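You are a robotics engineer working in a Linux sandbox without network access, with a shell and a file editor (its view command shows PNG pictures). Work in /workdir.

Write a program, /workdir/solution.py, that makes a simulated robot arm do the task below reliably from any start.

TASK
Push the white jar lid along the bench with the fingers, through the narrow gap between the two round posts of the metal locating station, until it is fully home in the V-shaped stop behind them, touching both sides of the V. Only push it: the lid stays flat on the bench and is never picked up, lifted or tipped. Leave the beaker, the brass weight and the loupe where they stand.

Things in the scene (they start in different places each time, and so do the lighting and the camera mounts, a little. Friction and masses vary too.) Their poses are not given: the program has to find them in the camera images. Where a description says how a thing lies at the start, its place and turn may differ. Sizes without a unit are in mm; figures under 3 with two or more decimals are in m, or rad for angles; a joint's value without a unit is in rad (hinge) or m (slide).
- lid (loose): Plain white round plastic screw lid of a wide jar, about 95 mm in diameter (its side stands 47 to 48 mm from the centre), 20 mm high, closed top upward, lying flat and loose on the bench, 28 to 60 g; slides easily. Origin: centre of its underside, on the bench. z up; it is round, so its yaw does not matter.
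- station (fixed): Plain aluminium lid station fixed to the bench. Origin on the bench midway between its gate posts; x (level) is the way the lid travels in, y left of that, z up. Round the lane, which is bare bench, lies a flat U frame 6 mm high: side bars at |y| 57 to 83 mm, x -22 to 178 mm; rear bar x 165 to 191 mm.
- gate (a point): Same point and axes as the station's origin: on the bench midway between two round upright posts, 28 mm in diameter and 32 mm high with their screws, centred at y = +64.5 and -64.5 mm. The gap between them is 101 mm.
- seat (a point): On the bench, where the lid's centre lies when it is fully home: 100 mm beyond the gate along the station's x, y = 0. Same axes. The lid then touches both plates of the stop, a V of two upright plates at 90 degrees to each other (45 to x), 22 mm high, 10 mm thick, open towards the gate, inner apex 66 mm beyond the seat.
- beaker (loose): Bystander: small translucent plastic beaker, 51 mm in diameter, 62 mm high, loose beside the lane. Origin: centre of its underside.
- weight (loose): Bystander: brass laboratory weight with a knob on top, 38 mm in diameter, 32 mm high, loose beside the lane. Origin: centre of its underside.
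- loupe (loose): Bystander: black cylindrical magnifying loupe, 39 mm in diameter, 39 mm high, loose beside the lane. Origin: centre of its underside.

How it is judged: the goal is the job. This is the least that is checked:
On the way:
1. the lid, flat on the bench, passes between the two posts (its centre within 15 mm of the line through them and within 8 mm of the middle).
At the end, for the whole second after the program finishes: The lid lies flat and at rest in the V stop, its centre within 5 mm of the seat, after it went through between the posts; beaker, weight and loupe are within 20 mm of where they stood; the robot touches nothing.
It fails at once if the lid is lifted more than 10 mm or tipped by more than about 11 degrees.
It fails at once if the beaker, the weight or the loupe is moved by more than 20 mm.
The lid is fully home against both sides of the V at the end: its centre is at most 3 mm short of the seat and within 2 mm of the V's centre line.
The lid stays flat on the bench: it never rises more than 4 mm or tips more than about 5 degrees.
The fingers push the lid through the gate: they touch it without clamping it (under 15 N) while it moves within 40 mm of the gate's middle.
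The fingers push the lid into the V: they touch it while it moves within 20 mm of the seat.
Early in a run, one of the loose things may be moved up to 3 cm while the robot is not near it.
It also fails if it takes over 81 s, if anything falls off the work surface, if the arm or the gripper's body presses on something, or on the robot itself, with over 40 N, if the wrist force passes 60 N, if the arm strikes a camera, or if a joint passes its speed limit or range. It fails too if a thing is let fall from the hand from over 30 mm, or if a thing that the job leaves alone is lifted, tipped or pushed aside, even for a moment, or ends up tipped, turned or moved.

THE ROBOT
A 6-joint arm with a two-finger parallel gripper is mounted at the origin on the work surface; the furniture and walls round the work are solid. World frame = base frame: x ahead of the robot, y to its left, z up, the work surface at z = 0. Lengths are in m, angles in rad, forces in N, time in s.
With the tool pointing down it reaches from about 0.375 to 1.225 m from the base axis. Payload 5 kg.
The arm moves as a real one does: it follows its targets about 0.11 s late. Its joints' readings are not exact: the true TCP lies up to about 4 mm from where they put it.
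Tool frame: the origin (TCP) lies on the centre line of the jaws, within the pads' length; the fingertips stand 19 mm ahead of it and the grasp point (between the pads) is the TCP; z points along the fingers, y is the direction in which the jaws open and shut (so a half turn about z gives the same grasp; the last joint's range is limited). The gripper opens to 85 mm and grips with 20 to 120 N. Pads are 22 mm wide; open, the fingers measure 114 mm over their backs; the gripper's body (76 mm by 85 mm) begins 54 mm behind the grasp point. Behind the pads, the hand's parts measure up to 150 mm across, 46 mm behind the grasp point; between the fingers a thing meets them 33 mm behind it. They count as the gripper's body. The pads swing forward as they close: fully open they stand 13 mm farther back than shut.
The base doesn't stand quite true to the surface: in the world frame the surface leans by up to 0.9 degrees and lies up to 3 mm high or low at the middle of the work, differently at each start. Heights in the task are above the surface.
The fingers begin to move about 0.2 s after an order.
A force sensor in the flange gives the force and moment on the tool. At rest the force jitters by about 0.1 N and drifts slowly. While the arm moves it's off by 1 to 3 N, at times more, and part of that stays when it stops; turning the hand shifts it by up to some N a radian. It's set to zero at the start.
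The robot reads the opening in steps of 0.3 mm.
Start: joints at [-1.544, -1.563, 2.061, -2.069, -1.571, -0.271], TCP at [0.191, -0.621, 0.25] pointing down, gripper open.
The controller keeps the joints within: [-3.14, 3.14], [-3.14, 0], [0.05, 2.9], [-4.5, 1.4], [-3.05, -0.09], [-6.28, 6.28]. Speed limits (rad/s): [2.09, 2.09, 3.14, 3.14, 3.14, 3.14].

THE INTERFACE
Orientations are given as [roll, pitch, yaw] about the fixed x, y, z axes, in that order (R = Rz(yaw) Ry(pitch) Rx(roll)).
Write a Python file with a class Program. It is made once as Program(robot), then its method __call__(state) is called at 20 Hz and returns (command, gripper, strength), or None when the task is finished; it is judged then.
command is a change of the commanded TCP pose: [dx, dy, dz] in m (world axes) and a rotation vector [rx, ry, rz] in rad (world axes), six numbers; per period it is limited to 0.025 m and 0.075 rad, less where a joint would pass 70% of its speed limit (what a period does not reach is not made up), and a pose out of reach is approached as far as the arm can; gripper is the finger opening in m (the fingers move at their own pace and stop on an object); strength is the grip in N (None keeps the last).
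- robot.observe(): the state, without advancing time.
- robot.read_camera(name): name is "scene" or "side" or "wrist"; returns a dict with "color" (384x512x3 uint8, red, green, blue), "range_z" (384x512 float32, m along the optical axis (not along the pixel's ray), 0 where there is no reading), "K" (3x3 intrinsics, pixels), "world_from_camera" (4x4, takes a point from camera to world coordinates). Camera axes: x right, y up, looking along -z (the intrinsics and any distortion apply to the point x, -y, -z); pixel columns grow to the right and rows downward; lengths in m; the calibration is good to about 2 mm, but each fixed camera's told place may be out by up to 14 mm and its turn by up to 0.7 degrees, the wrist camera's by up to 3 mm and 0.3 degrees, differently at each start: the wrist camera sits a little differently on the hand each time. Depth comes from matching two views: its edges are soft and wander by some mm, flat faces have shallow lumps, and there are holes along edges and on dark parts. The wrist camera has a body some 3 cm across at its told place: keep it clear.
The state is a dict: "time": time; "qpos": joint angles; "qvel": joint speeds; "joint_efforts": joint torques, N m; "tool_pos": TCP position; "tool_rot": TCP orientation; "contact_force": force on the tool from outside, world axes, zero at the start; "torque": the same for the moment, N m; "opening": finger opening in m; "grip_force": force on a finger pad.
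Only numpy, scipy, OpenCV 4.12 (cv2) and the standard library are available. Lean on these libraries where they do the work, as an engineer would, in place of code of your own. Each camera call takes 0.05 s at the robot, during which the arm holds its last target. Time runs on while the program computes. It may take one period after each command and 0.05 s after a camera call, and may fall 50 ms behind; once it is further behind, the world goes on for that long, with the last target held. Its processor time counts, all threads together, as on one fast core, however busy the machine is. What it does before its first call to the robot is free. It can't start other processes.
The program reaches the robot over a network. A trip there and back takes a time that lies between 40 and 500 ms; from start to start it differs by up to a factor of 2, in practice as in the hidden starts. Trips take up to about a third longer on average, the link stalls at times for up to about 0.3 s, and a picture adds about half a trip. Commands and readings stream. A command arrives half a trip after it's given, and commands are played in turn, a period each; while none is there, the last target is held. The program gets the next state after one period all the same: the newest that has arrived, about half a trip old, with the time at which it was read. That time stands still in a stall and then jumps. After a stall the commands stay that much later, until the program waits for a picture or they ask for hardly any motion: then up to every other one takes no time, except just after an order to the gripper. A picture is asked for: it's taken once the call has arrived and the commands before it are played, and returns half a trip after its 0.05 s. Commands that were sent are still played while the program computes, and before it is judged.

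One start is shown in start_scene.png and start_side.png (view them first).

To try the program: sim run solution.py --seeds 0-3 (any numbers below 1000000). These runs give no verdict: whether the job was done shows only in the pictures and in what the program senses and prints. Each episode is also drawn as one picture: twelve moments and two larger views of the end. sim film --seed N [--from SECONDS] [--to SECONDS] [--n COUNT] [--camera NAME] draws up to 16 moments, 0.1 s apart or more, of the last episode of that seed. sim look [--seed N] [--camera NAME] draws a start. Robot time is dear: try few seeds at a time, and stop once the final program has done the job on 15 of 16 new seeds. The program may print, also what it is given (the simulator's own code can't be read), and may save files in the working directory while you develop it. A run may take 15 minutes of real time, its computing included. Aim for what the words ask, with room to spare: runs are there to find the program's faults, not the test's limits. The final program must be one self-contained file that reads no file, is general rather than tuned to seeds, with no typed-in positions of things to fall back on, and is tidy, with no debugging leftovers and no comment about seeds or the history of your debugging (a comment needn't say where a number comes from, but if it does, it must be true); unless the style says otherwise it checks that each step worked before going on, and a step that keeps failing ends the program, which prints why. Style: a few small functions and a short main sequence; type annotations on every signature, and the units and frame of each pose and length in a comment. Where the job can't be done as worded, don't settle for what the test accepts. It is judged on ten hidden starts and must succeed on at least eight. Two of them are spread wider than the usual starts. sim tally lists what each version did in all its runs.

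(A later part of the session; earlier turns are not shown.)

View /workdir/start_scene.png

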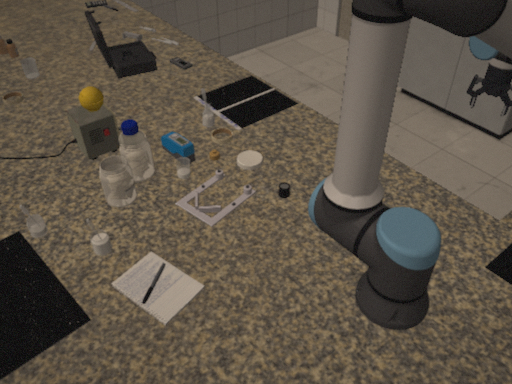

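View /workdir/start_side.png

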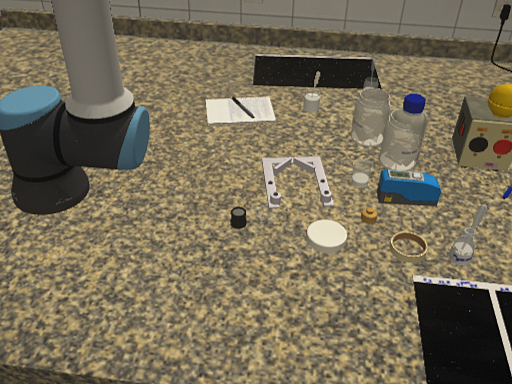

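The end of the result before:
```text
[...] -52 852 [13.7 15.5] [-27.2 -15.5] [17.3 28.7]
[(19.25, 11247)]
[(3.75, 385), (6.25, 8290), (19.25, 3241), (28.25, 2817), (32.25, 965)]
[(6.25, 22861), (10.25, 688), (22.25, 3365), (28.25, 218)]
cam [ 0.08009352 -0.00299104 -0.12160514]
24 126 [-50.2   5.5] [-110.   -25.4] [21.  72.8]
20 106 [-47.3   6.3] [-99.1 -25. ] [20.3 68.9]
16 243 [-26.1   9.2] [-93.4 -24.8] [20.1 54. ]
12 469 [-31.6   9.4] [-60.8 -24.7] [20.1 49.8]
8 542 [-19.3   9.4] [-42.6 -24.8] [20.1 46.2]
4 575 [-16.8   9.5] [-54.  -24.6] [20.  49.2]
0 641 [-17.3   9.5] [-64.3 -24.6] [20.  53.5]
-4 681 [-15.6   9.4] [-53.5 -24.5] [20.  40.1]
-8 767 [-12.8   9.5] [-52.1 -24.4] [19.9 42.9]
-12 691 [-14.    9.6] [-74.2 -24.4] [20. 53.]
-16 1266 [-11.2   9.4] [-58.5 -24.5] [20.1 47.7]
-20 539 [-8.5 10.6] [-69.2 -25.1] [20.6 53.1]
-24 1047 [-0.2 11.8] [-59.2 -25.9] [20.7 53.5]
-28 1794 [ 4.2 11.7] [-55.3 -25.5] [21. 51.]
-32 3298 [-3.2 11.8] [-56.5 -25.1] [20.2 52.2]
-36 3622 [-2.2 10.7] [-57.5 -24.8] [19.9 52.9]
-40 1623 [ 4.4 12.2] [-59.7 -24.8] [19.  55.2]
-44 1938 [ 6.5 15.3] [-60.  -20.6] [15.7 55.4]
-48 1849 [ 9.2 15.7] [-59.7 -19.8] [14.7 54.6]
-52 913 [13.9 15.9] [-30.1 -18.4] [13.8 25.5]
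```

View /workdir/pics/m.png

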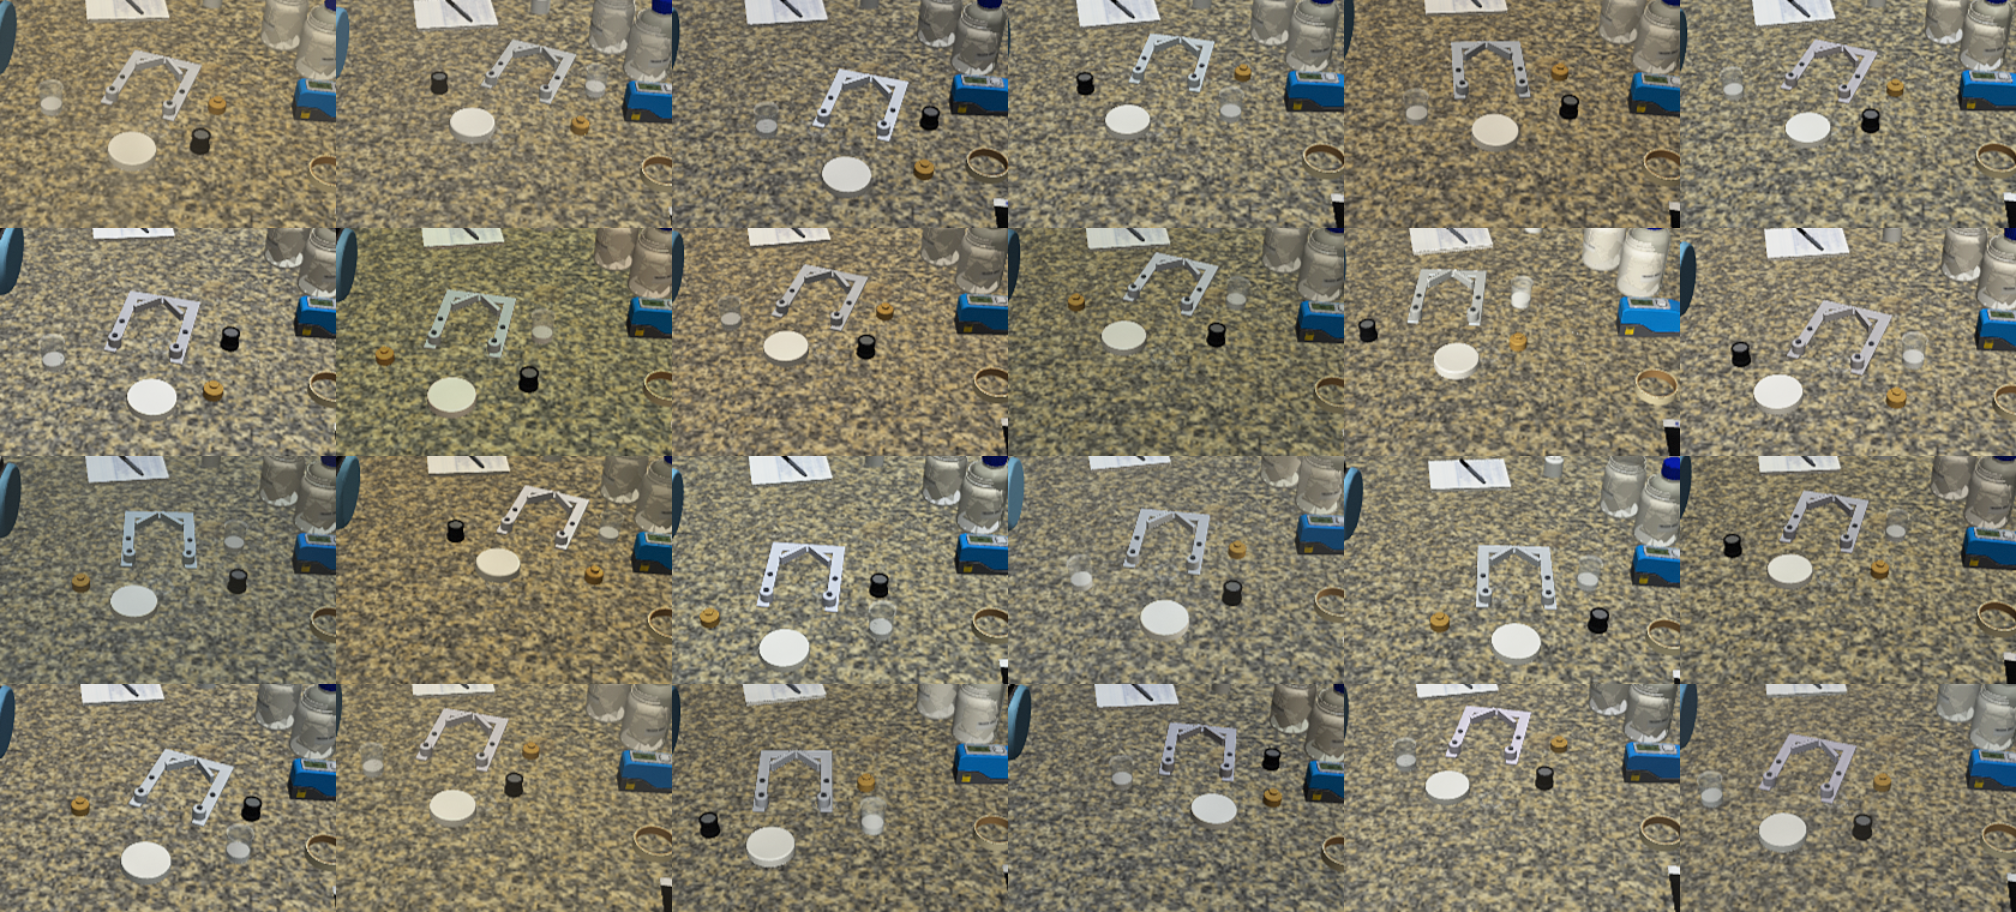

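```bash
cd /workdir; cat > solution.py <<'E'
"""Push the jar lid through the station's gate and home into its V stop.

The half-open fingers stand behind the lid and cradle it on two points, so it follows the hand.
A fixed camera finds the station roughly, the wrist camera measures the lid against the station
between pushes, and the force sensor tells when the lid bears on both plates of the V.

Units are m, rad, N and s. The world frame is the robot's base frame. The station frame has its
origin in the middle of the gate, x along the lane and y to the left. Heights are above the bench.
The hand always points down; its yaw is that of the tool's x axis, the side the camera is on.
"""
from dataclasses import dataclass
from typing import Any, Callable, Generator, Optional

import cv2
import numpy as np
from scipy import ndimage, optimize

Array = np.ndarray
Command = tuple[Array, float, float]
Steps = Generator[Command, None, Any]

# The parts (m; positions in the station frame).
LID_RADIUS, LID_TOP = 0.0475, 0.020
POST_Y, POST_RADIUS, POST_TOP = 0.0645, 0.014, 0.028  # the top is that of the post below its screw
APEX_X, PLATE_THICKNESS, PLATE_TOP = 0.166, 0.010, 0.022
BAR_INNER_Y, BAR_OUTER_Y, BAR_TOP = 0.057, 0.083, 0.006
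FRAME_FRONT_X, REAR_BAR_X, FRAME_BACK_X = -0.022, 0.165, 0.191
SEAT = np.array([0.100, 0.0])

# The hand (m, unless noted).
OPENING, GRIP = 0.045, 40.0  # GRIP in N
CRADLE = np.array([0.052, 0.0])  # nominal place of the cradled lid's centre: ahead and left of the TCP
STAND_OFF = 0.012  # gap to the lid when the fingers come down or go up
PUSH_HEIGHT, LOOK_HEIGHT, TRAVEL_HEIGHT = 0.024, 0.150, 0.220  # of the TCP

# Places of the lid's centre along the lane (m, station x).
GATE_CHECK_X, GATE_PASSED_X, SEAT_CHECK_X = -0.028, 0.004, 0.085

PERIOD = 0.05  # s
CELL = 0.004  # m, cell size of the top views
MAP_CORNER, MAP_SHAPE = np.array([0.0, -0.9]), (300, 450)  # world xy of cell (0, 0); cells along x, y


class StepFailed(Exception):
    """A step did not have the effect it should have had."""


def rotate(xy: Array, angle: float) -> Array:
    """Turn planar points (..., 2) anticlockwise about the origin."""
    c, s = np.cos(angle), np.sin(angle)
    return np.asarray(xy) @ np.array([[c, s], [-s, c]])


def to_world(frame: Array, xy: Array) -> Array:
    """World xy of points given in a planar frame [world x, world y, yaw]."""
    return frame[:2] + rotate(xy, frame[2])


def to_frame(frame: Array, xy: Array) -> Array:
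    """World xy points expressed in a planar frame [world x, world y, yaw]."""
    return rotate(xy - frame[:2], -frame[2])


# ---------------------------------------------------------------- the station's outlines
# Each function takes station-frame points (..., 2) and gives their distance outside the part (m).

def outside_posts(xy: Array) -> Array:
    return np.hypot(xy[..., 0], abs(xy[..., 1]) - POST_Y) - POST_RADIUS


def outside_plates(xy: Array) -> Array:
    x, y = xy[..., 0] - APEX_X, abs(xy[..., 1])
    across, along = (x + y) / np.sqrt(2), (y - x) / np.sqrt(2)
    return np.max([-across, across - PLATE_THICKNESS, along - BAR_INNER_Y * np.sqrt(2)], axis=0)


def outside_bars(xy: Array) -> Array:
    x, y = xy[..., 0], abs(xy[..., 1])
    lane = np.minimum(BAR_INNER_Y - y, REAR_BAR_X - x)
    return np.max([lane, y - BAR_OUTER_Y, FRAME_FRONT_X - x, x - FRAME_BACK_X], axis=0)


PARTS = ((outside_bars, BAR_TOP), (outside_plates, PLATE_TOP), (outside_posts, POST_TOP))


# ---------------------------------------------------------------- seeing

def fit_bench(points: Array) -> Array:
    """Plane [a, b, c], world z = a x + b y + c, of the bench among world points (n, 3)."""
    points = points[abs(points[:, 2]) < 0.04][::7]
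    if len(points) < 500:
        raise StepFailed("the bench is not in view")
    basis = np.c_[points[:, :2], np.ones(len(points))]
    plane = np.array([0.0, 0.0, np.percentile(points[:, 2], 25)])
    for band in (0.010, 0.005, 0.003, 0.002, 0.002):
        near = abs(basis @ plane - points[:, 2]) < band
        plane = np.linalg.lstsq(basis[near], points[near, 2], rcond=None)[0]
    return plane


class View:
    """One picture as world xy and height per pixel, and as top views of height and brightness."""

    def __init__(self, picture: dict[str, Array]) -> None:
        depth, k, pose = cv2.medianBlur(picture["range_z"], 5), picture["K"], picture["world_from_camera"]
        row, col = np.indices(depth.shape)
        rays = np.dstack([(col - k[0, 2]) / k[0, 0], (k[1, 2] - row) / k[1, 1], -np.ones(depth.shape)])
        points = (rays * depth[..., None]) @ pose[:3, :3].T + pose[:3, 3]
        self.xy = points[..., :2]
        cells = np.rint((self.xy - MAP_CORNER) / CELL).astype(int)
        # The fingers, and the smeared depth round them and round holes, are left out.
        hand = (depth < 0.2) & (points[..., 2] > pose[2, 3] - 0.102)
        self.valid = ~ndimage.maximum_filter(hand, 9) & ((cells >= 0) & (cells < MAP_SHAPE)).all(-1)
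        self.bench = fit_bench(points[self.valid])
        self.height = points[..., 2] - self.xy @ self.bench[:2] - self.bench[2]

        layers = np.full((2, *MAP_SHAPE), np.nan, np.float32)
        i, j = cells[self.valid].T
        layers[:, i, j] = self.height[self.valid], picture["color"][..., 2][self.valid]
        gap, (i, j) = ndimage.distance_transform_edt(np.isnan(layers[0]), return_indices=True)
        self.top_height = np.where(gap < 2, layers[0, i, j], 0)
        self.top_brightness = np.where(gap < 2, layers[1, i, j], np.nanmedian(layers[1]))

    def outline(self, top: float) -> Array:
        """World xy (n, 2) of the edge of everything that stands about `top` high or higher."""
        above = self.height > top - 0.003
        beside_lower = ndimage.binary_dilation(~above & self.valid)
        return self.xy[above & self.valid & beside_lower]


def spot_lid(view: View) -> Array:
    """Rough world xy of the lid: a disc of its size and height with free bench round it."""
    radius = np.hypot(*np.mgrid[-17:18, -17:18]) * CELL
    disc, ring = radius < LID_RADIUS - CELL, abs(radius - LID_RADIUS - 3 * CELL) < 2 * CELL
    level = np.float32(abs(view.top_height - LID_TOP) < 0.005)
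    raised = np.float32(view.top_height > LID_TOP / 2)
    score = cv2.filter2D(level, -1, disc / disc.sum()) - cv2.filter2D(raised, -1, ring / ring.sum())
    if score.max() < 0.45:
        raise StepFailed("no lid in view")
    return MAP_CORNER + CELL * np.array(np.unravel_index(score.argmax(), score.shape))


def spot_station(view: View, near: Array, yaws: Array) -> Array:
    """Rough station frame [world x, y, yaw]: the best match with its gate round world xy `near`."""
    def grid(rows: slice, cols: slice) -> Array:
        return np.dstack(np.mgrid[rows, cols]) * CELL

    patch, window = grid(slice(-8, 51), slice(-25, 26)), grid(slice(-58, 101), slice(-75, 76))
    shape = np.float32(np.max([(outside(patch) < 0) * top for outside, top in PARTS], axis=0))
    best_score, best = 0.35, None
    for yaw in yaws:
        cells = np.float32((near + rotate(window, yaw) - MAP_CORNER) / CELL)
        score = 0.0
        for layer, model in ((np.clip(view.top_height, 0, POST_TOP), shape),
                             (view.top_brightness, np.float32(shape > 0))):
            turned = cv2.remap(layer, cells[..., 1], cells[..., 0], cv2.INTER_LINEAR)
            score = score + cv2.matchTemplate(turned, model, cv2.TM_CCOEFF_NORMED) / 2
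        _, peak, _, (j, i) = cv2.minMaxLoc(score)
        if peak > best_score:
            best_score, best = peak, np.r_[near + rotate(window[i, j] - patch[0, 0], yaw), yaw]
    if best is None:
        raise StepFailed("no station in view")
    return best


def measure_lid(view: View, guess: Array) -> Array:
    """World xy of the lid's centre, from a circle fitted to its rim near world xy `guess`."""
    rim = view.outline(LID_TOP - 0.001)
    circle = np.r_[guess, LID_RADIUS]
    for band in (0.010, 0.003):
        rim = rim[abs(np.linalg.norm(rim - circle[:2], axis=1) - circle[2]) < band]
        if len(rim) < 80:
            raise StepFailed("too little of the lid's rim is in view")
        circle = optimize.least_squares(lambda c: np.linalg.norm(rim - c[:2], axis=1) - c[2], circle,
                                        loss="cauchy", f_scale=0.0007).x
    if abs(circle[2] - LID_RADIUS) > 0.003:
        raise StepFailed("what was taken for the lid has the wrong size")
    return circle[:2]


def measure_station(view: View, guess: Array, firmness: Array, lid: Optional[Array] = None) -> Array:
    """Station frame [world x, y, yaw] that fits the parts' outlines, starting from `guess`.

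    `firmness` weights staying at the guess, per coordinate; the lid at world xy `lid` is left out.
    """
    edges = []
    for outside, top in PARTS:
        xy = view.outline(top)
        keep = abs(outside(to_frame(guess, xy))) < 0.006
        if lid is not None:
            keep &= np.linalg.norm(xy - lid, axis=1) > LID_RADIUS + 0.003
        edges.append((outside, xy[keep]))
    if sum(len(xy) for _, xy in edges) < 100:
        raise StepFailed("too little of the station is in view")

    def misfit(frame: Array) -> Array:
        return np.concatenate([outside(to_frame(frame, xy)) for outside, xy in edges]
                              + [firmness * (frame - guess)])

    return optimize.least_squares(misfit, guess, loss="soft_l1", f_scale=0.0007, x_scale="jac").x
E
cat > dev/t1.py <<'E'
import sys,glob,pickle,time; sys.path.insert(0,'.')
src=open('solution.py').read().replace("    if best is None:","    print('   st score',round(best_score,2))\n    if best is None:").replace("    if score.max() < 0.45:","    s2=score.copy();k=np.unravel_index(score.argmax(),score.shape);s2[max(0,k[0]-20):k[0]+20,max(0,k[1]-20):k[1]+20]=0;print('   lid score',score.max(),s2.max())\n    if score.max() < 0.45:")
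exec(src)
np.set_printoptions(precision=4,suppress=True)
for f in glob.glob('data/c_*'):
    d=pickle.load(open(f,'rb'))
    for im in d[:2]:
        t=time.process_time(); v=View(im); t1=time.process_time(); l=spot_lid(v); s=spot_station(v,l,np.radians(np.arange(0,360,5))); print(l,s,t1-t,time.process_time()-t1)
    for im in d[2:]:
        t=time.process_time(); v=View(im); l=None
        try: l=measure_lid(v,spot_lid(v))
        except StepFailed as e: print(e)
        try:
            if im is d[2]: s=spot_station(v,s[:2],s[2]+np.radians(np.arange(-10,11,2))); print(s)
            s2=measure_station(v,s,np.zeros(3),l); print(l,s2,time.process_time()-t)
            if im is d[2]: s=s2
        except StepFailed as e: print(e,l)
E
python3 dev/t1.py
```

```text
   lid score 0.9597127 0.15465818
   st score 0.74
[ 0.5   -0.044] [0.5805 0.0711 1.309 ] 0.044777469000000014 0.11846183199999993
   lid score 0.93804646 0.15549599
   st score 0.74
[ 0.504 -0.024] [0.5874 0.0862 1.309 ] 0.04019484300000009 0.115445982
   lid score 0.77689713 0.1689008
   st score 0.59
[0.585  0.0785 1.2741]
[ 0.5103 -0.035 ] [0.5864 0.0768 1.2816] 0.07935079799999989
   lid score 0.81395704 0.1689008
[ 0.5117 -0.0356] [0.5879 0.0765 1.2792] 0.06176411599999998
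   lid score 0.16603772 0.10455764
no lid in view
None [0.5879 0.0753 1.2819] 0.056637458000000196
   lid score 0.8167838 0.018220365
too little of the station is in view [ 0.513  -0.0362]
   lid score 0.3074732 0.042895444
no lid in view
None [0.5889 0.0756 1.2793] 0.06663652899999994
   lid score 0.12064344 0.101876676
no lid in view
None [0.5886 0.0753 1.282 ] 0.0681210619999999
   lid score 0.9242409 0.1313673
   st score 0.76
[ 0.556 -0.108] [0.5051 0.0357 1.8326] 0.03806084600000004 0.1440926600000001
   lid score 0.9648925 0.16085792
   st score 0.79
[ 0.548 -0.112] [0.4999 0.0366 1.8326] 0.039791598000000095 0.13380619599999988
   lid score 0.95652175 0.1689008
   st score 0.55
[0.4922 0.0345 1.8326]
[ 0.5406 -0.1112] [0.4919 0.0355 1.8382] 0.08568355299999997
   lid score 0.8724648 0.14745308
[ 0.5416 -0.1113] [0.4933 0.0348 1.8394] 0.06963615100000009
   lid score 0.12600537 0.07238606
no lid in view
None [0.4932 0.0339 1.8401] 0.06003278699999992
   lid score 0.70095587 1.8041124e-16
too little of the station is in view [ 0.5429 -0.1118]
   lid score 0.40398794 0.042895444
no lid in view
None [0.494  0.0342 1.8407] 0.05733191800000004
   lid score 0.07774799 0.07774799
no lid in view
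None [0.4934 0.0339 1.8398] 0.05727730800000019
```

```bash
cd /workdir; python3 - <<'E'
s=open('solution.py').read()
s=s.replace('''    """One picture as world xy and height per pixel, and as top views of height and brightness."""

    def __init__(self, picture: dict[str, Array]) -> None:
''','''    """One picture as world xy and height per pixel, and as top views of height and brightness."""

    def __init__(self, picture: dict[str, Array], hand: Array) -> None:
        """`hand` is the TCP's world [x, y, yaw, z] when the picture was taken."""
''')
s=s.replace('''        # The fingers, and the smeared depth round them and round holes, are left out.
        hand = (depth < 0.2) & (points[..., 2] > pose[2, 3] - 0.102)
        self.valid = ~ndimage.maximum_filter(hand, 9) & ((cells >= 0) & (cells < MAP_SHAPE)).all(-1)
''','''        # Holes, the fingers, and the smeared depth round both are left out.
        ahead, aside = np.moveaxis(abs(to_frame(hand, self.xy)), -1, 0)
        fingers = (ahead < 0.018) & (aside > 0.015) & (aside < 0.08) & (points[..., 2] > hand[3] - 0.018)
        on_map = ((cells >= 0) & (cells < MAP_SHAPE)).all(-1)
        self.valid = on_map & ~ndimage.maximum_filter(fingers | (depth == 0), 11)
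''')
s+='''

@dataclass
class Scene:
    """What is known of the work."""
    bench: Array  # plane [a, b, c]: world z = a x + b y + c
    station: Array  # frame [world x, world y, yaw]
    lid: Array  # centre, world xy
    cradle: Array  # where the cradled lid's centre lies: ahead and left of the TCP

    def pose(self, xy: Array, heading: float, height: float) -> Array:
        """World [x, y, yaw, z] for a station-frame place and heading at a height above the bench."""
        world = to_world(self.station, xy)
        return np.r_[world, self.station[2] + heading, self.bench @ [*world, 1] + height]

    def lid_in_station(self) -> Array:
        """The lid's centre in the station frame."""
        return to_frame(self.station, self.lid)


# ---------------------------------------------------------------- planning

def clearance(obstacles: Array, lid: Array, corner: Array, heading: float) -> float:
    """Least gap (m) that lid and hand keep while pushing from `lid` to `corner` and turning there.

    Places and the hand's `heading` are in the station frame; `obstacles` is (n, 3): x, y, height.
    """
    stops = [np.r_[xy, heading] for xy in np.linspace(lid - rotate([STAND_OFF, 0], heading), corner, 8)]
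    stops += [np.r_[corner, angle] for angle in np.linspace(heading, 0, 5)]
    half_width = np.interp(obstacles[:, 2], [0.025, 0.070], [0.040, 0.075])  # of the hand, by height
    gaps = []
    for stop in stops:
        local = to_frame(stop, obstacles[:, :2])
        ahead, aside = abs(local + CRADLE).T
        to_hand = np.maximum(ahead - 0.020, aside - half_width).min(initial=np.inf)
        to_lid = np.linalg.norm(local, axis=1).min(initial=np.inf) - LID_RADIUS
        gaps += [to_hand, to_lid, min(outside(stop[:2]) for outside, _ in PARTS) - LID_RADIUS]
    return min(gaps)


def plan_first_push(view: View, scene: Scene) -> tuple[Array, float]:
    """Station-frame place on the centre line to push the lid to, and the hand's heading for it."""
    lid = scene.lid_in_station()
    if lid[0] > GATE_CHECK_X - 0.030 and abs(lid[1]) < 0.010:
        return lid, 0.0
    raised = view.valid & (view.height > 0.010)
    raised &= np.linalg.norm(view.xy - scene.lid, axis=-1) > LID_RADIUS + 0.012
    obstacles = np.c_[to_frame(scene.station, view.xy[raised]), view.height[raised]][::5]
    options = []
    for corner_x in np.arange(-0.130, -0.050, 0.010):
        corner = np.array([corner_x, 0.0])
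        direction = np.arctan2(-lid[1], corner_x - lid[0])
        for skew in (0.0, -0.2, 0.2):  # the cradle holds the lid when pushing a little askew
            gap = clearance(obstacles, lid, corner, direction + skew)
            merit = min(gap, 0.015) - 0.002 * abs(direction) - 0.010 * abs(skew)
            options.append((merit, gap, corner, direction + skew))
    _, gap, corner, heading = max(options, key=lambda option: option[0])
    if gap < 0.002:
        raise StepFailed("there is no free way from the lid to the gate")
    return corner, heading


# ---------------------------------------------------------------- moving

class Arm:
    """Streams commands. Poses are world [x, y, yaw, z] with the hand pointing down."""

    def __init__(self, robot: Any) -> None:
        self.robot = robot
        self.state = robot.observe()
        self.target = np.r_[self.state["tool_pos"][:2], self.state["tool_rot"][2], self.state["tool_pos"][2]]

    def command(self, pose: Array) -> Command:
        """The command that takes the TCP's target to `pose`."""
        dx, dy, turn, dz = pose - self.target
        self.target = pose
        return np.array([dx, dy, dz, 0.0, 0.0, turn]), OPENING, GRIP

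    def lag(self) -> float:
        """How far (m) the TCP was last seen from its target."""
        return float(np.linalg.norm(self.target[[0, 1, 3]] - self.state["tool_pos"]))

    def catch_up(self, lead: float) -> Steps:
        """Hold still until the TCP is seen within `lead` (m) of its target."""
        for _ in range(int(3 / PERIOD)):
            if self.lag() <= lead:
                return
            yield self.command(self.target)
        raise StepFailed("the arm does not reach its target")

    def force(self) -> Steps:
        """Hold still briefly and give the mean force on the tool (N, world axes)."""
        readings = []
        for _ in range(4):
            yield self.command(self.target)
            readings.append(self.state["contact_force"])
        return np.mean(readings, axis=0)

    def move(self, goal: Array, speed: float, pivot: Array = np.zeros(2),
             lead: float = np.inf, max_force: float = np.inf) -> Steps:
        """Take the point `pivot` (ahead and left of the TCP) straight to the pose `goal`.

        `speed` (m/s) is the peak speed. The target never runs more than `lead` (m) ahead of the
        last reading, which bounds the overrun whatever the link's delay. The move fails when the
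        force changes by `max_force` (N).
        """
        start = np.r_[to_world(self.target, pivot), self.target[2:]]
        way = goal - start
        duration = np.pi / 2 * max(np.linalg.norm(way[[0, 1, 3]]) / speed, abs(way[2]) / 1.1, 0.2)
        unloaded = self.state["contact_force"]
        for phase in np.linspace(0, np.pi, int(duration / PERIOD) + 2)[1:]:
            yield from self.catch_up(lead)
            if np.linalg.norm(self.state["contact_force"] - unloaded) > max_force:
                raise StepFailed("the hand ran into something")
            pose = start + way * (1 - np.cos(phase)) / 2
            yield self.command(np.r_[to_world(pose, -pivot), pose[2:]])
        yield from self.catch_up(0.0003)

    def look(self, camera: str = "wrist") -> View:
        """Take a picture; the arm must be at rest."""
        return View(self.robot.read_camera(camera), self.target)


# ---------------------------------------------------------------- the steps of the job

def survey(arm: Arm, camera: str) -> Steps:
    """Find station and lid with a fixed camera, then measure the station from above; gives a Scene."""
    view = arm.look(camera)
    lid = spot_lid(view)
    station = spot_station(view, lid, np.radians(np.arange(0, 360, 5)))
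    bearing = np.arctan2(station[1], station[0])  # a yaw near it keeps the last joint mid-range
    station[2] = bearing + (station[2] - bearing + np.pi) % (2 * np.pi) - np.pi
    scene = Scene(view.bench, station, lid, CRADLE)
    yield from arm.move(scene.pose(np.array([0.04, 0.0]), 0.0, TRAVEL_HEIGHT), 0.45)
    view = arm.look()
    station = spot_station(view, station[:2], station[2] + np.radians(np.arange(-10, 11, 2)))
    scene.bench, scene.station = view.bench, measure_station(view, station, np.zeros(3))
    return scene


def get_behind_lid(arm: Arm, scene: Scene) -> Steps:
    """Stand the fingers behind the lid; gives the first push's station-frame goal and heading."""
    yield from arm.move(scene.pose(scene.lid_in_station(), 0.0, TRAVEL_HEIGHT), 0.3)
    view = arm.look()
    scene.lid = planned_lid = measure_lid(view, spot_lid(view))
    corner, heading = plan_first_push(view, scene)
    behind = CRADLE + [STAND_OFF, 0.0]
    yield from arm.move(scene.pose(scene.lid_in_station(), heading, HOVER_HEIGHT), 0.25, behind)
    view = arm.look()
    scene.bench, scene.lid = view.bench, measure_lid(view, spot_lid(view))
    if np.linalg.norm(scene.lid - planned_lid) > 0.008:
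        raise StepFailed("the lid has been moved")
    yield from arm.move(scene.pose(scene.lid_in_station(), heading, PUSH_HEIGHT), 0.08, behind, max_force=10)
    return corner, heading


def push(arm: Arm, scene: Scene, xy: Array, heading: float = 0.0, lead: float = np.inf) -> Steps:
    """Push the cradled lid's centre to the station-frame place `xy`."""
    yield from arm.move(scene.pose(xy, heading, PUSH_HEIGHT), 0.05, scene.cradle, lead, max_force=10)


def check_lid(arm: Arm, scene: Scene, with_station: bool) -> None:
    """See that the lid lies in the cradle and note just where; optionally remeasure the station."""
    view = arm.look()
    scene.lid = measure_lid(view, spot_lid(view))
    cradle = to_frame(arm.target, scene.lid)
    if np.linalg.norm(cradle - CRADLE) > 0.008:
        raise StepFailed("the lid has slipped from the fingers")
    scene.cradle = cradle
    if with_station:
        scene.station = measure_station(view, scene.station, np.array([1.0, 1.0, 3.0]), scene.lid)


def line_up(arm: Arm, scene: Scene, corner: Array, heading: float) -> Steps:
    """Push the lid to the station-frame `corner` and turn the hand round it to face the V."""
    yield from push(arm, scene, corner, heading)
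    check_lid(arm, scene, with_station=False)
    yield from arm.move(scene.pose(scene.lid_in_station(), 0.0, PUSH_HEIGHT), 0.05, scene.cradle)


def pass_gate(arm: Arm, scene: Scene) -> Steps:
    """Push the lid up to the posts, aim it again there, and ease it between them."""
    if scene.lid_in_station()[0] < GATE_CHECK_X:
        yield from push(arm, scene, np.array([GATE_CHECK_X, 0.0]))
        check_lid(arm, scene, with_station=True)
    x, y = scene.lid_in_station()
    if x < GATE_PASSED_X:
        aimed_x = x + max(0.008, 3 * abs(y))  # no steeper than the cradle can steer
        yield from push(arm, scene, np.array([aimed_x, 0.0]), lead=0.004)
        yield from push(arm, scene, np.array([max(aimed_x, GATE_PASSED_X), 0.0]), lead=0.004)


def seat_lid(arm: Arm, scene: Scene) -> Steps:
    """Push the lid up to the V, then creep on until it bears evenly on both plates."""
    if scene.lid_in_station()[0] < SEAT_CHECK_X:
        yield from push(arm, scene, np.array([SEAT_CHECK_X, 0.0]))
        check_lid(arm, scene, with_station=True)
        yield from push(arm, scene, SEAT - [0.004, 0.0])
    unloaded = yield from arm.force()
    for _ in range(25):
        force = yield from arm.force()
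        ahead, left = rotate((force - unloaded)[:2], -scene.station[2])
        print("seat", round(arm.state["time"], 2), (1000*to_frame(scene.station, to_world(arm.target, scene.cradle))).round(2), round(ahead, 2), round(left, 2), round((force - unloaded)[2], 2), round(arm.lag()*1000, 2))
        if -ahead > 12:
            return
        step = rotate([0.0005, 0.0], scene.station[2])
        yield arm.command(arm.target + np.r_[step, 0, 0])
        for _ in range(12):
            yield arm.command(arm.target)
    raise StepFailed("the lid does not settle in the V")


def withdraw(arm: Arm, scene: Scene) -> Steps:
    """Back the fingers off the lid if they are down, and raise them."""
    height = arm.target[3] - scene.bench @ [*arm.target[:2], 1]
    if height < PUSH_HEIGHT + 0.003:
        yield from arm.move(np.r_[to_world(arm.target, [-STAND_OFF, 0.0]), arm.target[2:]], 0.05)
    yield from arm.move(arm.target + [0, 0, 0, max(HOVER_HEIGHT - height, 0.0)], 0.15)


def check_home(arm: Arm, scene: Scene) -> Steps:
    """Look down on the V and see that the lid lies on the seat."""
    yield from arm.move(scene.pose(SEAT - [0.025, 0.0], 0.0, HOVER_HEIGHT), 0.15)
    view = arm.look()
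    scene.lid = measure_lid(view, spot_lid(view))
    scene.station = measure_station(view, scene.station, np.array([1.0, 1.0, 1.0]), scene.lid)
    short, aside = (SEAT - scene.lid_in_station()) * 1000
    report = f"the lid lies {short:.1f} mm short of the seat and {abs(aside):.1f} mm off the centre line"
    if short > 2.5 or abs(aside) > 1.5:
        raise StepFailed(report)
    print(f"Done: {report}.")


def job(arm: Arm) -> Steps:
    """The main sequence, started afresh when a step fails."""
    scene = None
    for camera in ("side", "scene", "side"):
        try:
            if scene is None:
                scene = yield from survey(arm, camera)
            corner, heading = yield from get_behind_lid(arm, scene)
            yield from line_up(arm, scene, corner, heading)
            yield from pass_gate(arm, scene)
            yield from seat_lid(arm, scene)
            yield from withdraw(arm, scene)
            yield from check_home(arm, scene)
            return
        except StepFailed as failure:
            print(f"Step failed: {failure}.")
            if scene is not None:
                yield from withdraw(arm, scene)
    print("Giving up.")


class Program:
    """Plays the job, one command each period."""

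    def __init__(self, robot: Any) -> None:
        self.arm = Arm(robot)
        self.steps = job(self.arm)

    def __call__(self, state: dict[str, Any]) -> Optional[Command]:
        self.arm.state = state
        return next(self.steps, None)
'''
s=s.replace("PUSH_HEIGHT, LOOK_HEIGHT, TRAVEL_HEIGHT = 0.024, 0.150, 0.220","PUSH_HEIGHT, HOVER_HEIGHT, TRAVEL_HEIGHT = 0.024, 0.090, 0.220").replace("Any, Callable,","Any,")
open('solution.py','w').write(s)
E
cat > dev/tail.py <<'E'


import pickle as _pk
_LOG={'st':[],'im':[]}
_look=Arm.look
def _l(self,camera='wrist'):
    p=self.robot.read_camera(camera); _LOG['im'].append((camera,p,self.target.copy(),self.state['time'])); return View(p,self.target)
Arm.look=_l
_cl=check_lid
def check_lid(arm,scene,with_station):
    s0=scene.station.copy(); _cl(arm,scene,with_station)
    print('t',round(arm.state['time'],1),'lid',(scene.lid_in_station()*1e3).round(1),'cradle',(scene.cradle*1e3).round(1),'dstation',(to_frame(s0,scene.station[:2])*1e3).round(1),round(np.degrees(scene.station[2]-s0[2]),2))
_pf=plan_first_push
def plan_first_push(v,scene):
    c,h=_pf(v,scene); print('station',scene.station.round(3),'lid',(scene.lid_in_station()*1e3).round(1),'corner',c.round(3),'heading',round(np.degrees(h))); _LOG['scene']=scene; return c,h
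_P=Program
class Program(_P):
    def __call__(self,st):
        r=super().__call__(st); _LOG['st'].append((st,self.arm.target.copy()))
        if r is None:
            sc=_LOG.pop('scene',None); _LOG['station']=None if sc is None else sc.station
            n='x' if sc is None else f'{sc.station[0]:.2f}_{sc.station[1]:.2f}_{sc.station[2]:.1f}'
            print('log',n); _pk.dump(_LOG,open(f'/workdir/data/r_{n}.pkl','wb'))
        return r
E
cat solution.py dev/tail.py > dev/run.py; sim run dev/run.py --seeds 0
```

```text
seed 0: ran (46.27 s, 0.08 s of it while the program computed)
  peaks (forces smoothed over 0.04 s; joint_speed as a share of its limit): {'wrist_N': 2.15, 'joint_speed': 0.37}
  printed:
    station [0.587 0.076 1.282] lid [-128.    40.6] corner [-0.09  0.  ] heading -47
    t 13.2 lid [-92.    1.7] cradle [49.3 -0.3] dstation [0. 0.] 0.0
    t 17.6 lid [-27.8   1.5] cradle [49.8 -1.3] dstation [ 0.2 -2.5] -0.0
    Step failed: what was taken for the lid has the wrong size.
    station [0.589 0.075 1.282] lid [85.2  1.9] corner [0.085 0.002] heading 0
    Step failed: what was taken for the lid has the wrong size.
    station [0.589 0.075 1.282] lid [87.   2.9] corner [0.087 0.003] heading 0
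    Step failed: what was taken for the lid has the wrong size.
    Giving up.
    log 0.59_0.08_1.3
seed 0 drawn, picture: /workdir/pics/film_4_0.png
1 run
```

```bash
cd /workdir; cat > dev/show.py <<'E'
import sys,pickle; exec(open('solution.py').read())
L=pickle.load(open(sys.argv[1],'rb')); out=[]
for cam,p,t,tm in L['im'][1:10]:
    v=View(p,t); c=p['color'][...,::-1].copy()
    g=cv2.applyColorMap(np.clip((v.height+.005)/.04*255,0,255).astype(np.uint8),cv2.COLORMAP_TURBO); g[~v.valid]//=3
    a=v.height>LID_TOP-.004; e=a&v.valid&ndimage.binary_dilation(~a&v.valid); c[e]=(0,0,255)
    out.append(np.hstack([c,g]))
while len(out)%2: out.append(out[0]*0)
cv2.imwrite('pics/m.png',np.vstack([np.hstack(out[i:i+2]) for i in range(0,len(out),2)]))
E
python3 dev/show.py data/r_0.59_0.08_1.3.pkl
```

View /workdir/pics/m.png

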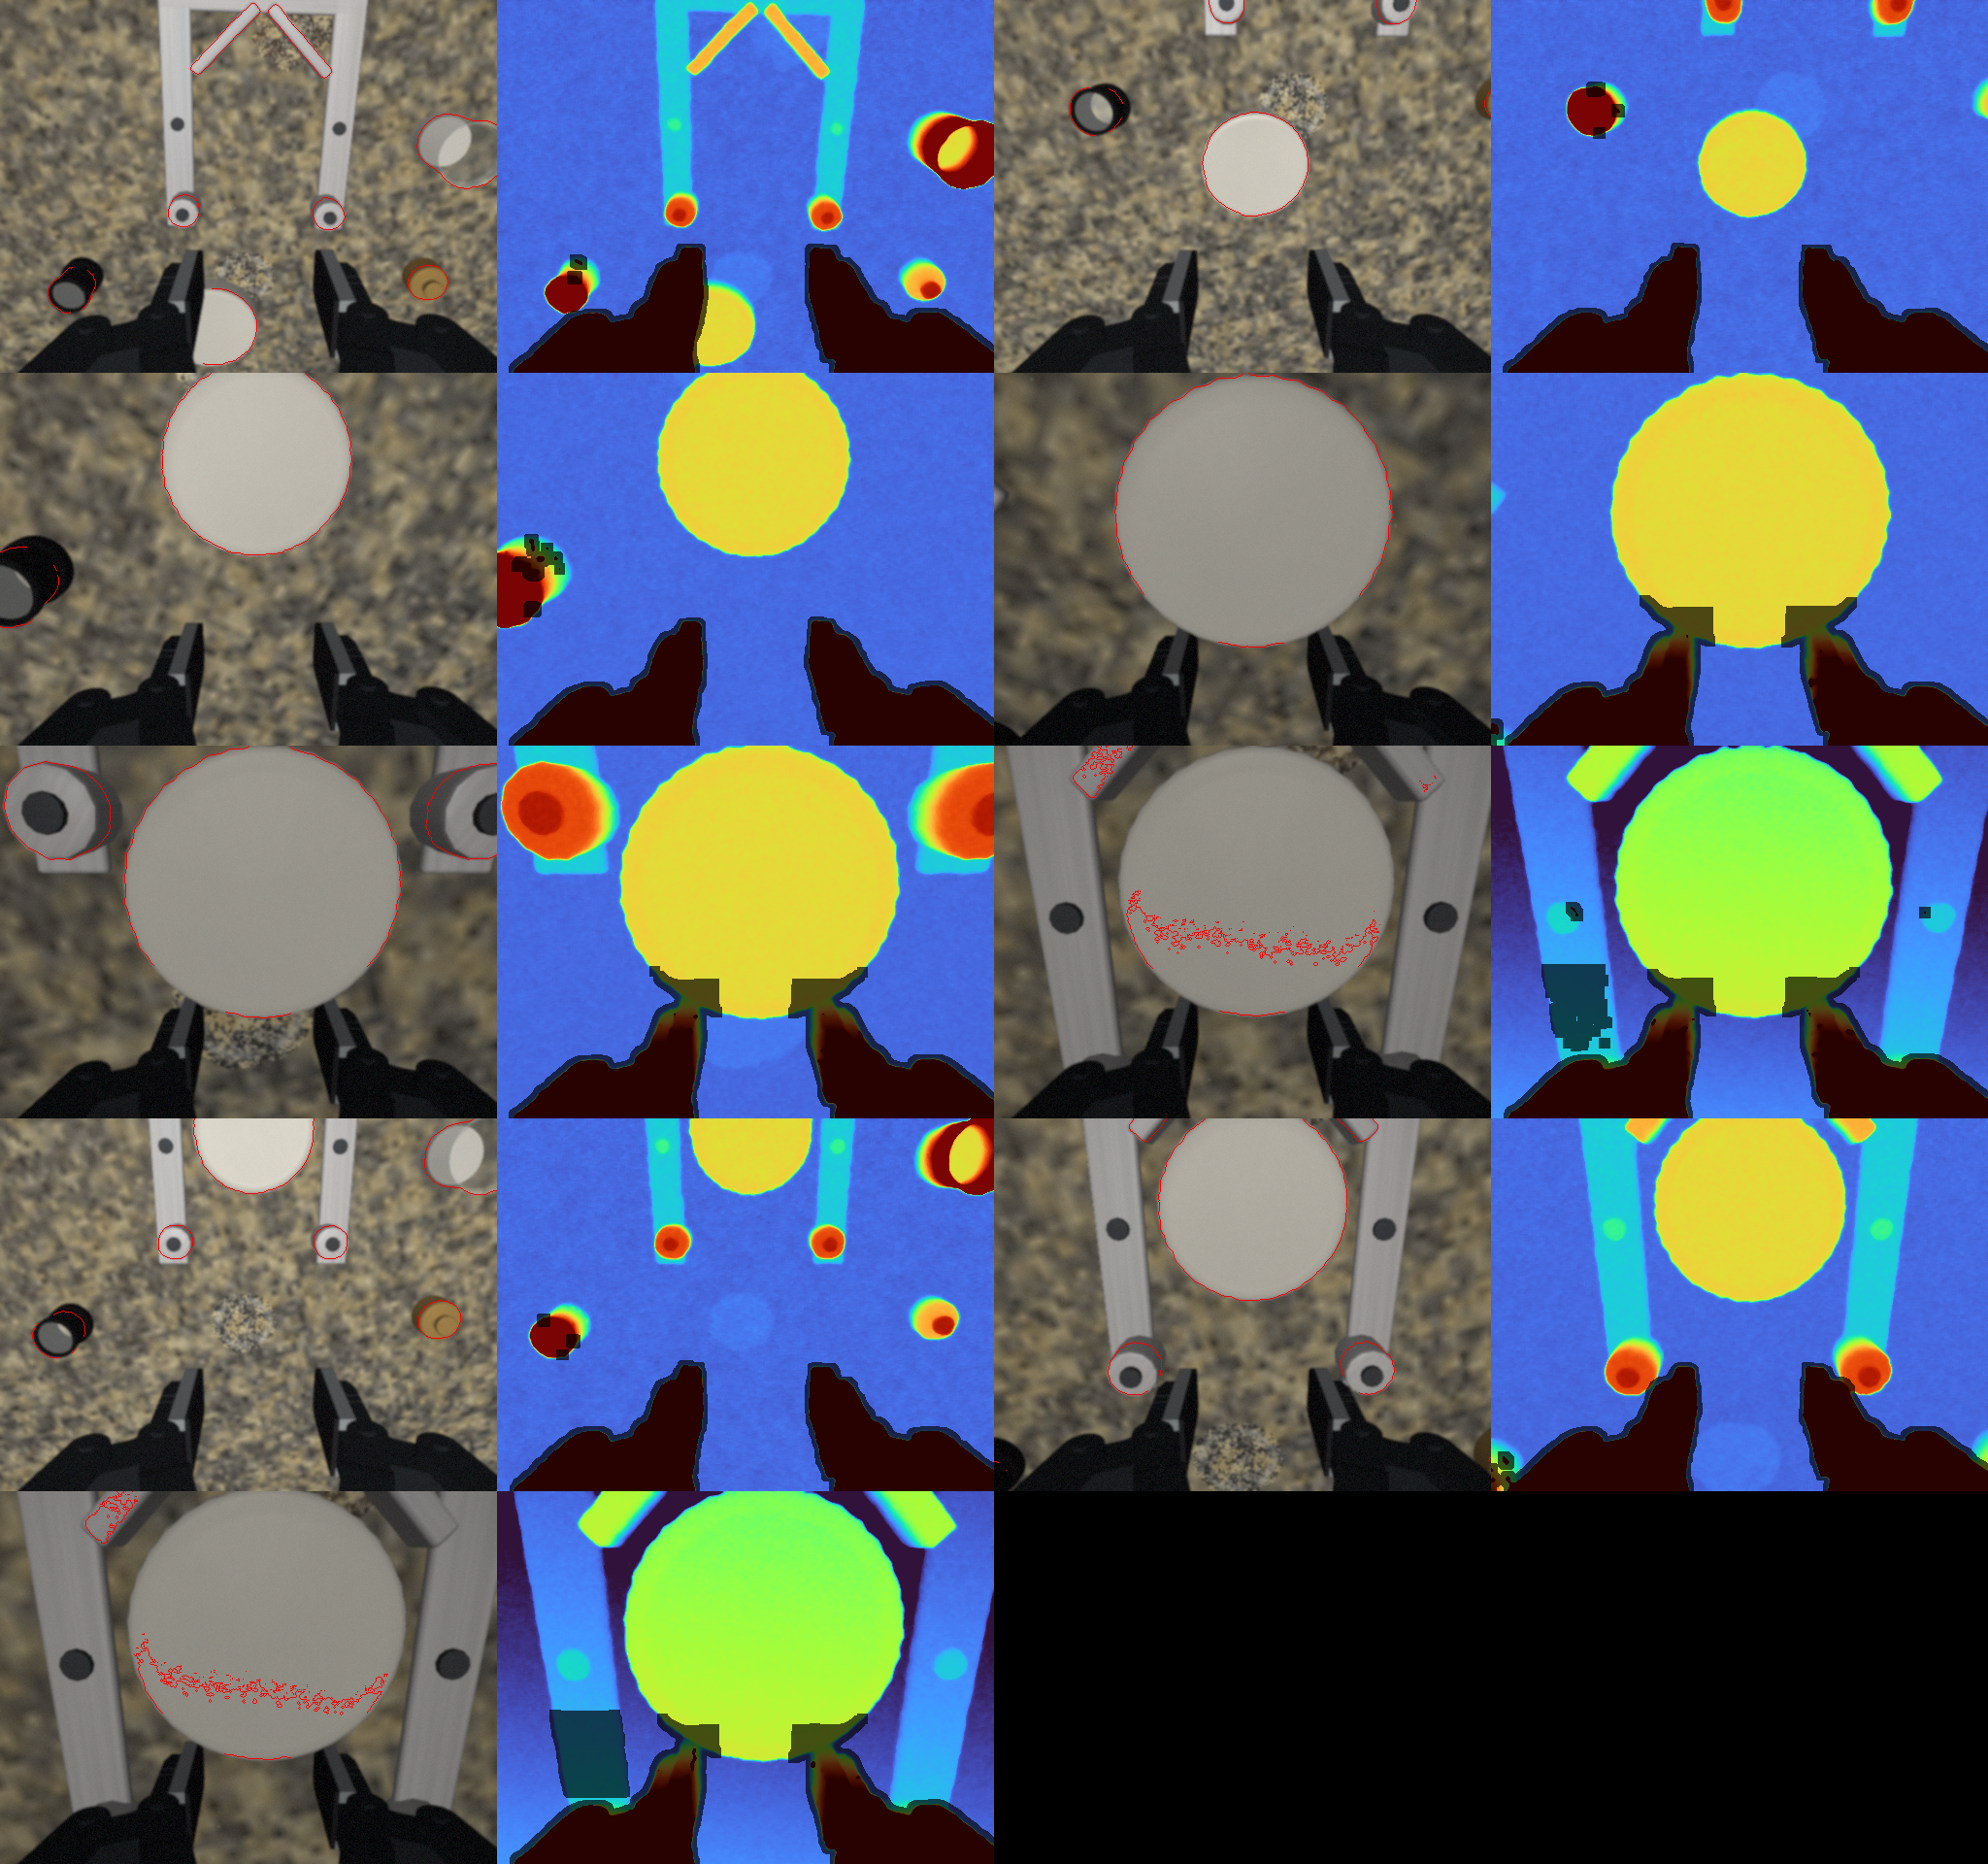

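```bash
cd /workdir; python3 - <<'E'
s=open('solution.py').read()
a=s.index("def fit_bench"); b=s.index("class View")
s=s[:a]+'''def fit_bench(points: Array, known: Optional[Array]) -> Array:
    """Plane [a, b, c], world z = a x + b y + c, of the bench among world points (n, 3).

    A close view shows little bench, so it needs the `known` plane to start from.
    """
    points = points[abs(points[:, 2]) < 0.04][::7]
    if len(points) < 500:
        raise StepFailed("the bench is not in view")
    basis = np.c_[points[:, :2], np.ones(len(points))]
    plane, bands = known, (0.003, 0.002, 0.0015)
    if known is None:
        plane, bands = np.array([0.0, 0.0, np.median(points[:, 2])]), (0.012, 0.006, 0.003, 0.003, 0.002)
    for band in bands:
        near = abs(basis @ plane - points[:, 2]) < band
        plane = np.linalg.lstsq(basis[near], points[near, 2], rcond=None)[0]
    return plane


'''+s[b:]
s=s.replace('''hand: Array) -> None:
        """`hand` is the TCP's world [x, y, yaw, z] when the picture was taken."""''','''hand: Array, bench: Optional[Array]) -> None:
        """`hand` is the TCP's world [x, y, yaw, z] at the time; `bench` is its plane, if known."""''')
s=s.replace("fit_bench(points[self.valid])","fit_bench(points[self.valid], bench)")
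s=s.replace('''    def look(self, camera: str = "wrist") -> View:
        """Take a picture; the arm must be at rest."""
        return View(self.robot.read_camera(camera), self.target)''','''    def look(self, camera: str, bench: Optional[Array] = None) -> View:
        """Take a picture, with the arm at rest; `bench` is the bench's plane, if known."""
        return View(self.robot.read_camera(camera), self.target, bench)''')
s=s.replace("view = arm.look()\n    station =",'view = arm.look("wrist")\n    station =').replace("arm.look()",'arm.look("wrist", scene.bench)')
s=s.replace("[0.04, 0.0]), 0.0, TRAVEL","[0.05, 0.0]), 0.0, TRAVEL").replace("[0.052, 0.0]","[0.050, 0.0]")
s=s.replace("abs(outside(to_frame(guess, xy))) < 0.006","abs(outside(to_frame(guess, xy))) < 0.008")
s=s.replace("        return lid, 0.0\n","        return lid - [0.002, 0.0], 0.0\n")
s=s.replace("    if height < PUSH_HEIGHT + 0.003:\n","    if height < PUSH_HEIGHT + 0.003:\n        scene.lid = to_world(arm.target, scene.cradle)\n")
open('solution.py','w').write(s)
t=open('dev/tail.py').read()
t=t.replace("camera='wrist'):","camera,bench=None):").replace("self.state['time'])); return View(p,self.target)","self.state['time'],bench)); return View(p,self.target,bench)")
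open('dev/tail.py','w').write(t)
t=open('dev/show.py').read()
t=t.replace("cam,p,t,tm in","cam,p,t,tm,b in").replace("View(p,t)","View(p,t,b)")
open('dev/show.py','w').write(t)
E
cat solution.py dev/tail.py > dev/run.py; sim run dev/run.py --seeds 1-2
```

```text
seed 1: ran (38.68 s, 0.18 s of it while the program computed)
  peaks (forces smoothed over 0.04 s; joint_speed as a share of its limit): {'wrist_N': 12.97, 'joint_speed': 0.29}
  printed:
    station [0.492 0.034 1.84 ] lid [-153.3   -9.5] corner [-0.09  0.  ] heading 9
    t 13.6 lid [-90.    3.1] cradle [50.4  3. ] dstation [0. 0.] 0.0
    t 16.9 lid [-28.3   2. ] cradle [49.6  3. ] dstation [-0.5 -2. ] 0.0
    t 23.3 lid [85.  -0.7] cradle [49.6  3. ] dstation [-0.   0.8] -0.0
    seat 24.83 [96. -0.] -0.07 0.06 0.01 0.01
    seat 25.7 [96.5 -0. ] -0.02 0.03 0.16 0.0
    seat 26.54 [97. -0.] -0.07 0.13 -0.02 0.01
    seat 27.36 [97.5 -0. ] -0.32 0.11 -0.04 0.0
    seat 28.24 [98. -0.] -0.21 0.02 0.14 0.01
    seat 29.1 [98.5 -0. ] -0.35 -0.1 -0.27 0.04
    seat 29.93 [99. -0.] -1.32 -0.58 0.01 0.16
    seat 30.79 [99.5 -0. ] -1.93 -1.34 0.25 0.32
    seat 31.66 [100.  -0.] -3.05 -1.75 0.25 0.51
    seat 32.5 [100.5  -0. ] -5.3 -1.81 0.36 0.71
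    seat 33.31 [101.  -0.] -9.09 -1.11 0.52 0.94
    seat 34.16 [101.5  -0. ] -13.18 -0.16 0.75 1.2
    Done: the lid lies 0.8 mm short of the seat and 0.7 mm off the centre line.
    log 0.49_0.03_1.8
seed 2: ran (35.96 s, 0.42 s of it while the program computed)
  peaks (forces smoothed over 0.04 s; joint_speed as a share of its limit): {'wrist_N': 16.84, 'joint_speed': 0.34}
  printed:
    station [0.603 0.007 1.324] lid [-138.7   21.1] corner [-0.09  0.  ] heading -23
    t 12.2 lid [-91.3  -0.3] cradle [48.9 -0.7] dstation [0. 0.] 0.0
    t 15.7 lid [-28.6   3.3] cradle [48.2  0.5] dstation [-0.1 -2. ] -0.0
    t 21.7 lid [85.3 -0.7] cradle [48.3  0.7] dstation [-0.1  0.8] -0.0
    seat 23.08 [96.  0.] 0.3 -0.16 -0.39 0.02
    seat 23.93 [96.5  0. ] -0.01 0.11 -0.01 0.02
    seat 24.78 [97.  0.] 0.06 -0.13 0.09 0.01
    seat 25.64 [97.5  0. ] 0.22 -0.02 -0.27 0.01
    seat 26.37 [98.  0.] 0.24 -0.19 -0.35 0.01
    seat 27.34 [98.5  0. ] 0.19 -0.13 -0.11 0.02
    seat 28.19 [99.  0.] -1.09 -0.14 -0.06 0.09
    seat 29.04 [99.5  0. ] -3.96 -0.09 0.18 0.25
    seat 29.88 [100.   0.] -7.63 0.25 0.45 0.46
    seat 30.63 [100.5   0. ] -11.74 0.63 0.84 0.7
    seat 31.58 [101.   0.] -16.49 0.81 1.43 0.95
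    Done: the lid lies 1.0 mm short of the seat and 0.1 mm off the centre line.
    log 0.60_0.01_1.3
seed 1 drawn, picture: /workdir/pics/film_6_1.png
seed 2 drawn, picture: /workdir/pics/film_6_2.png
2 run
```

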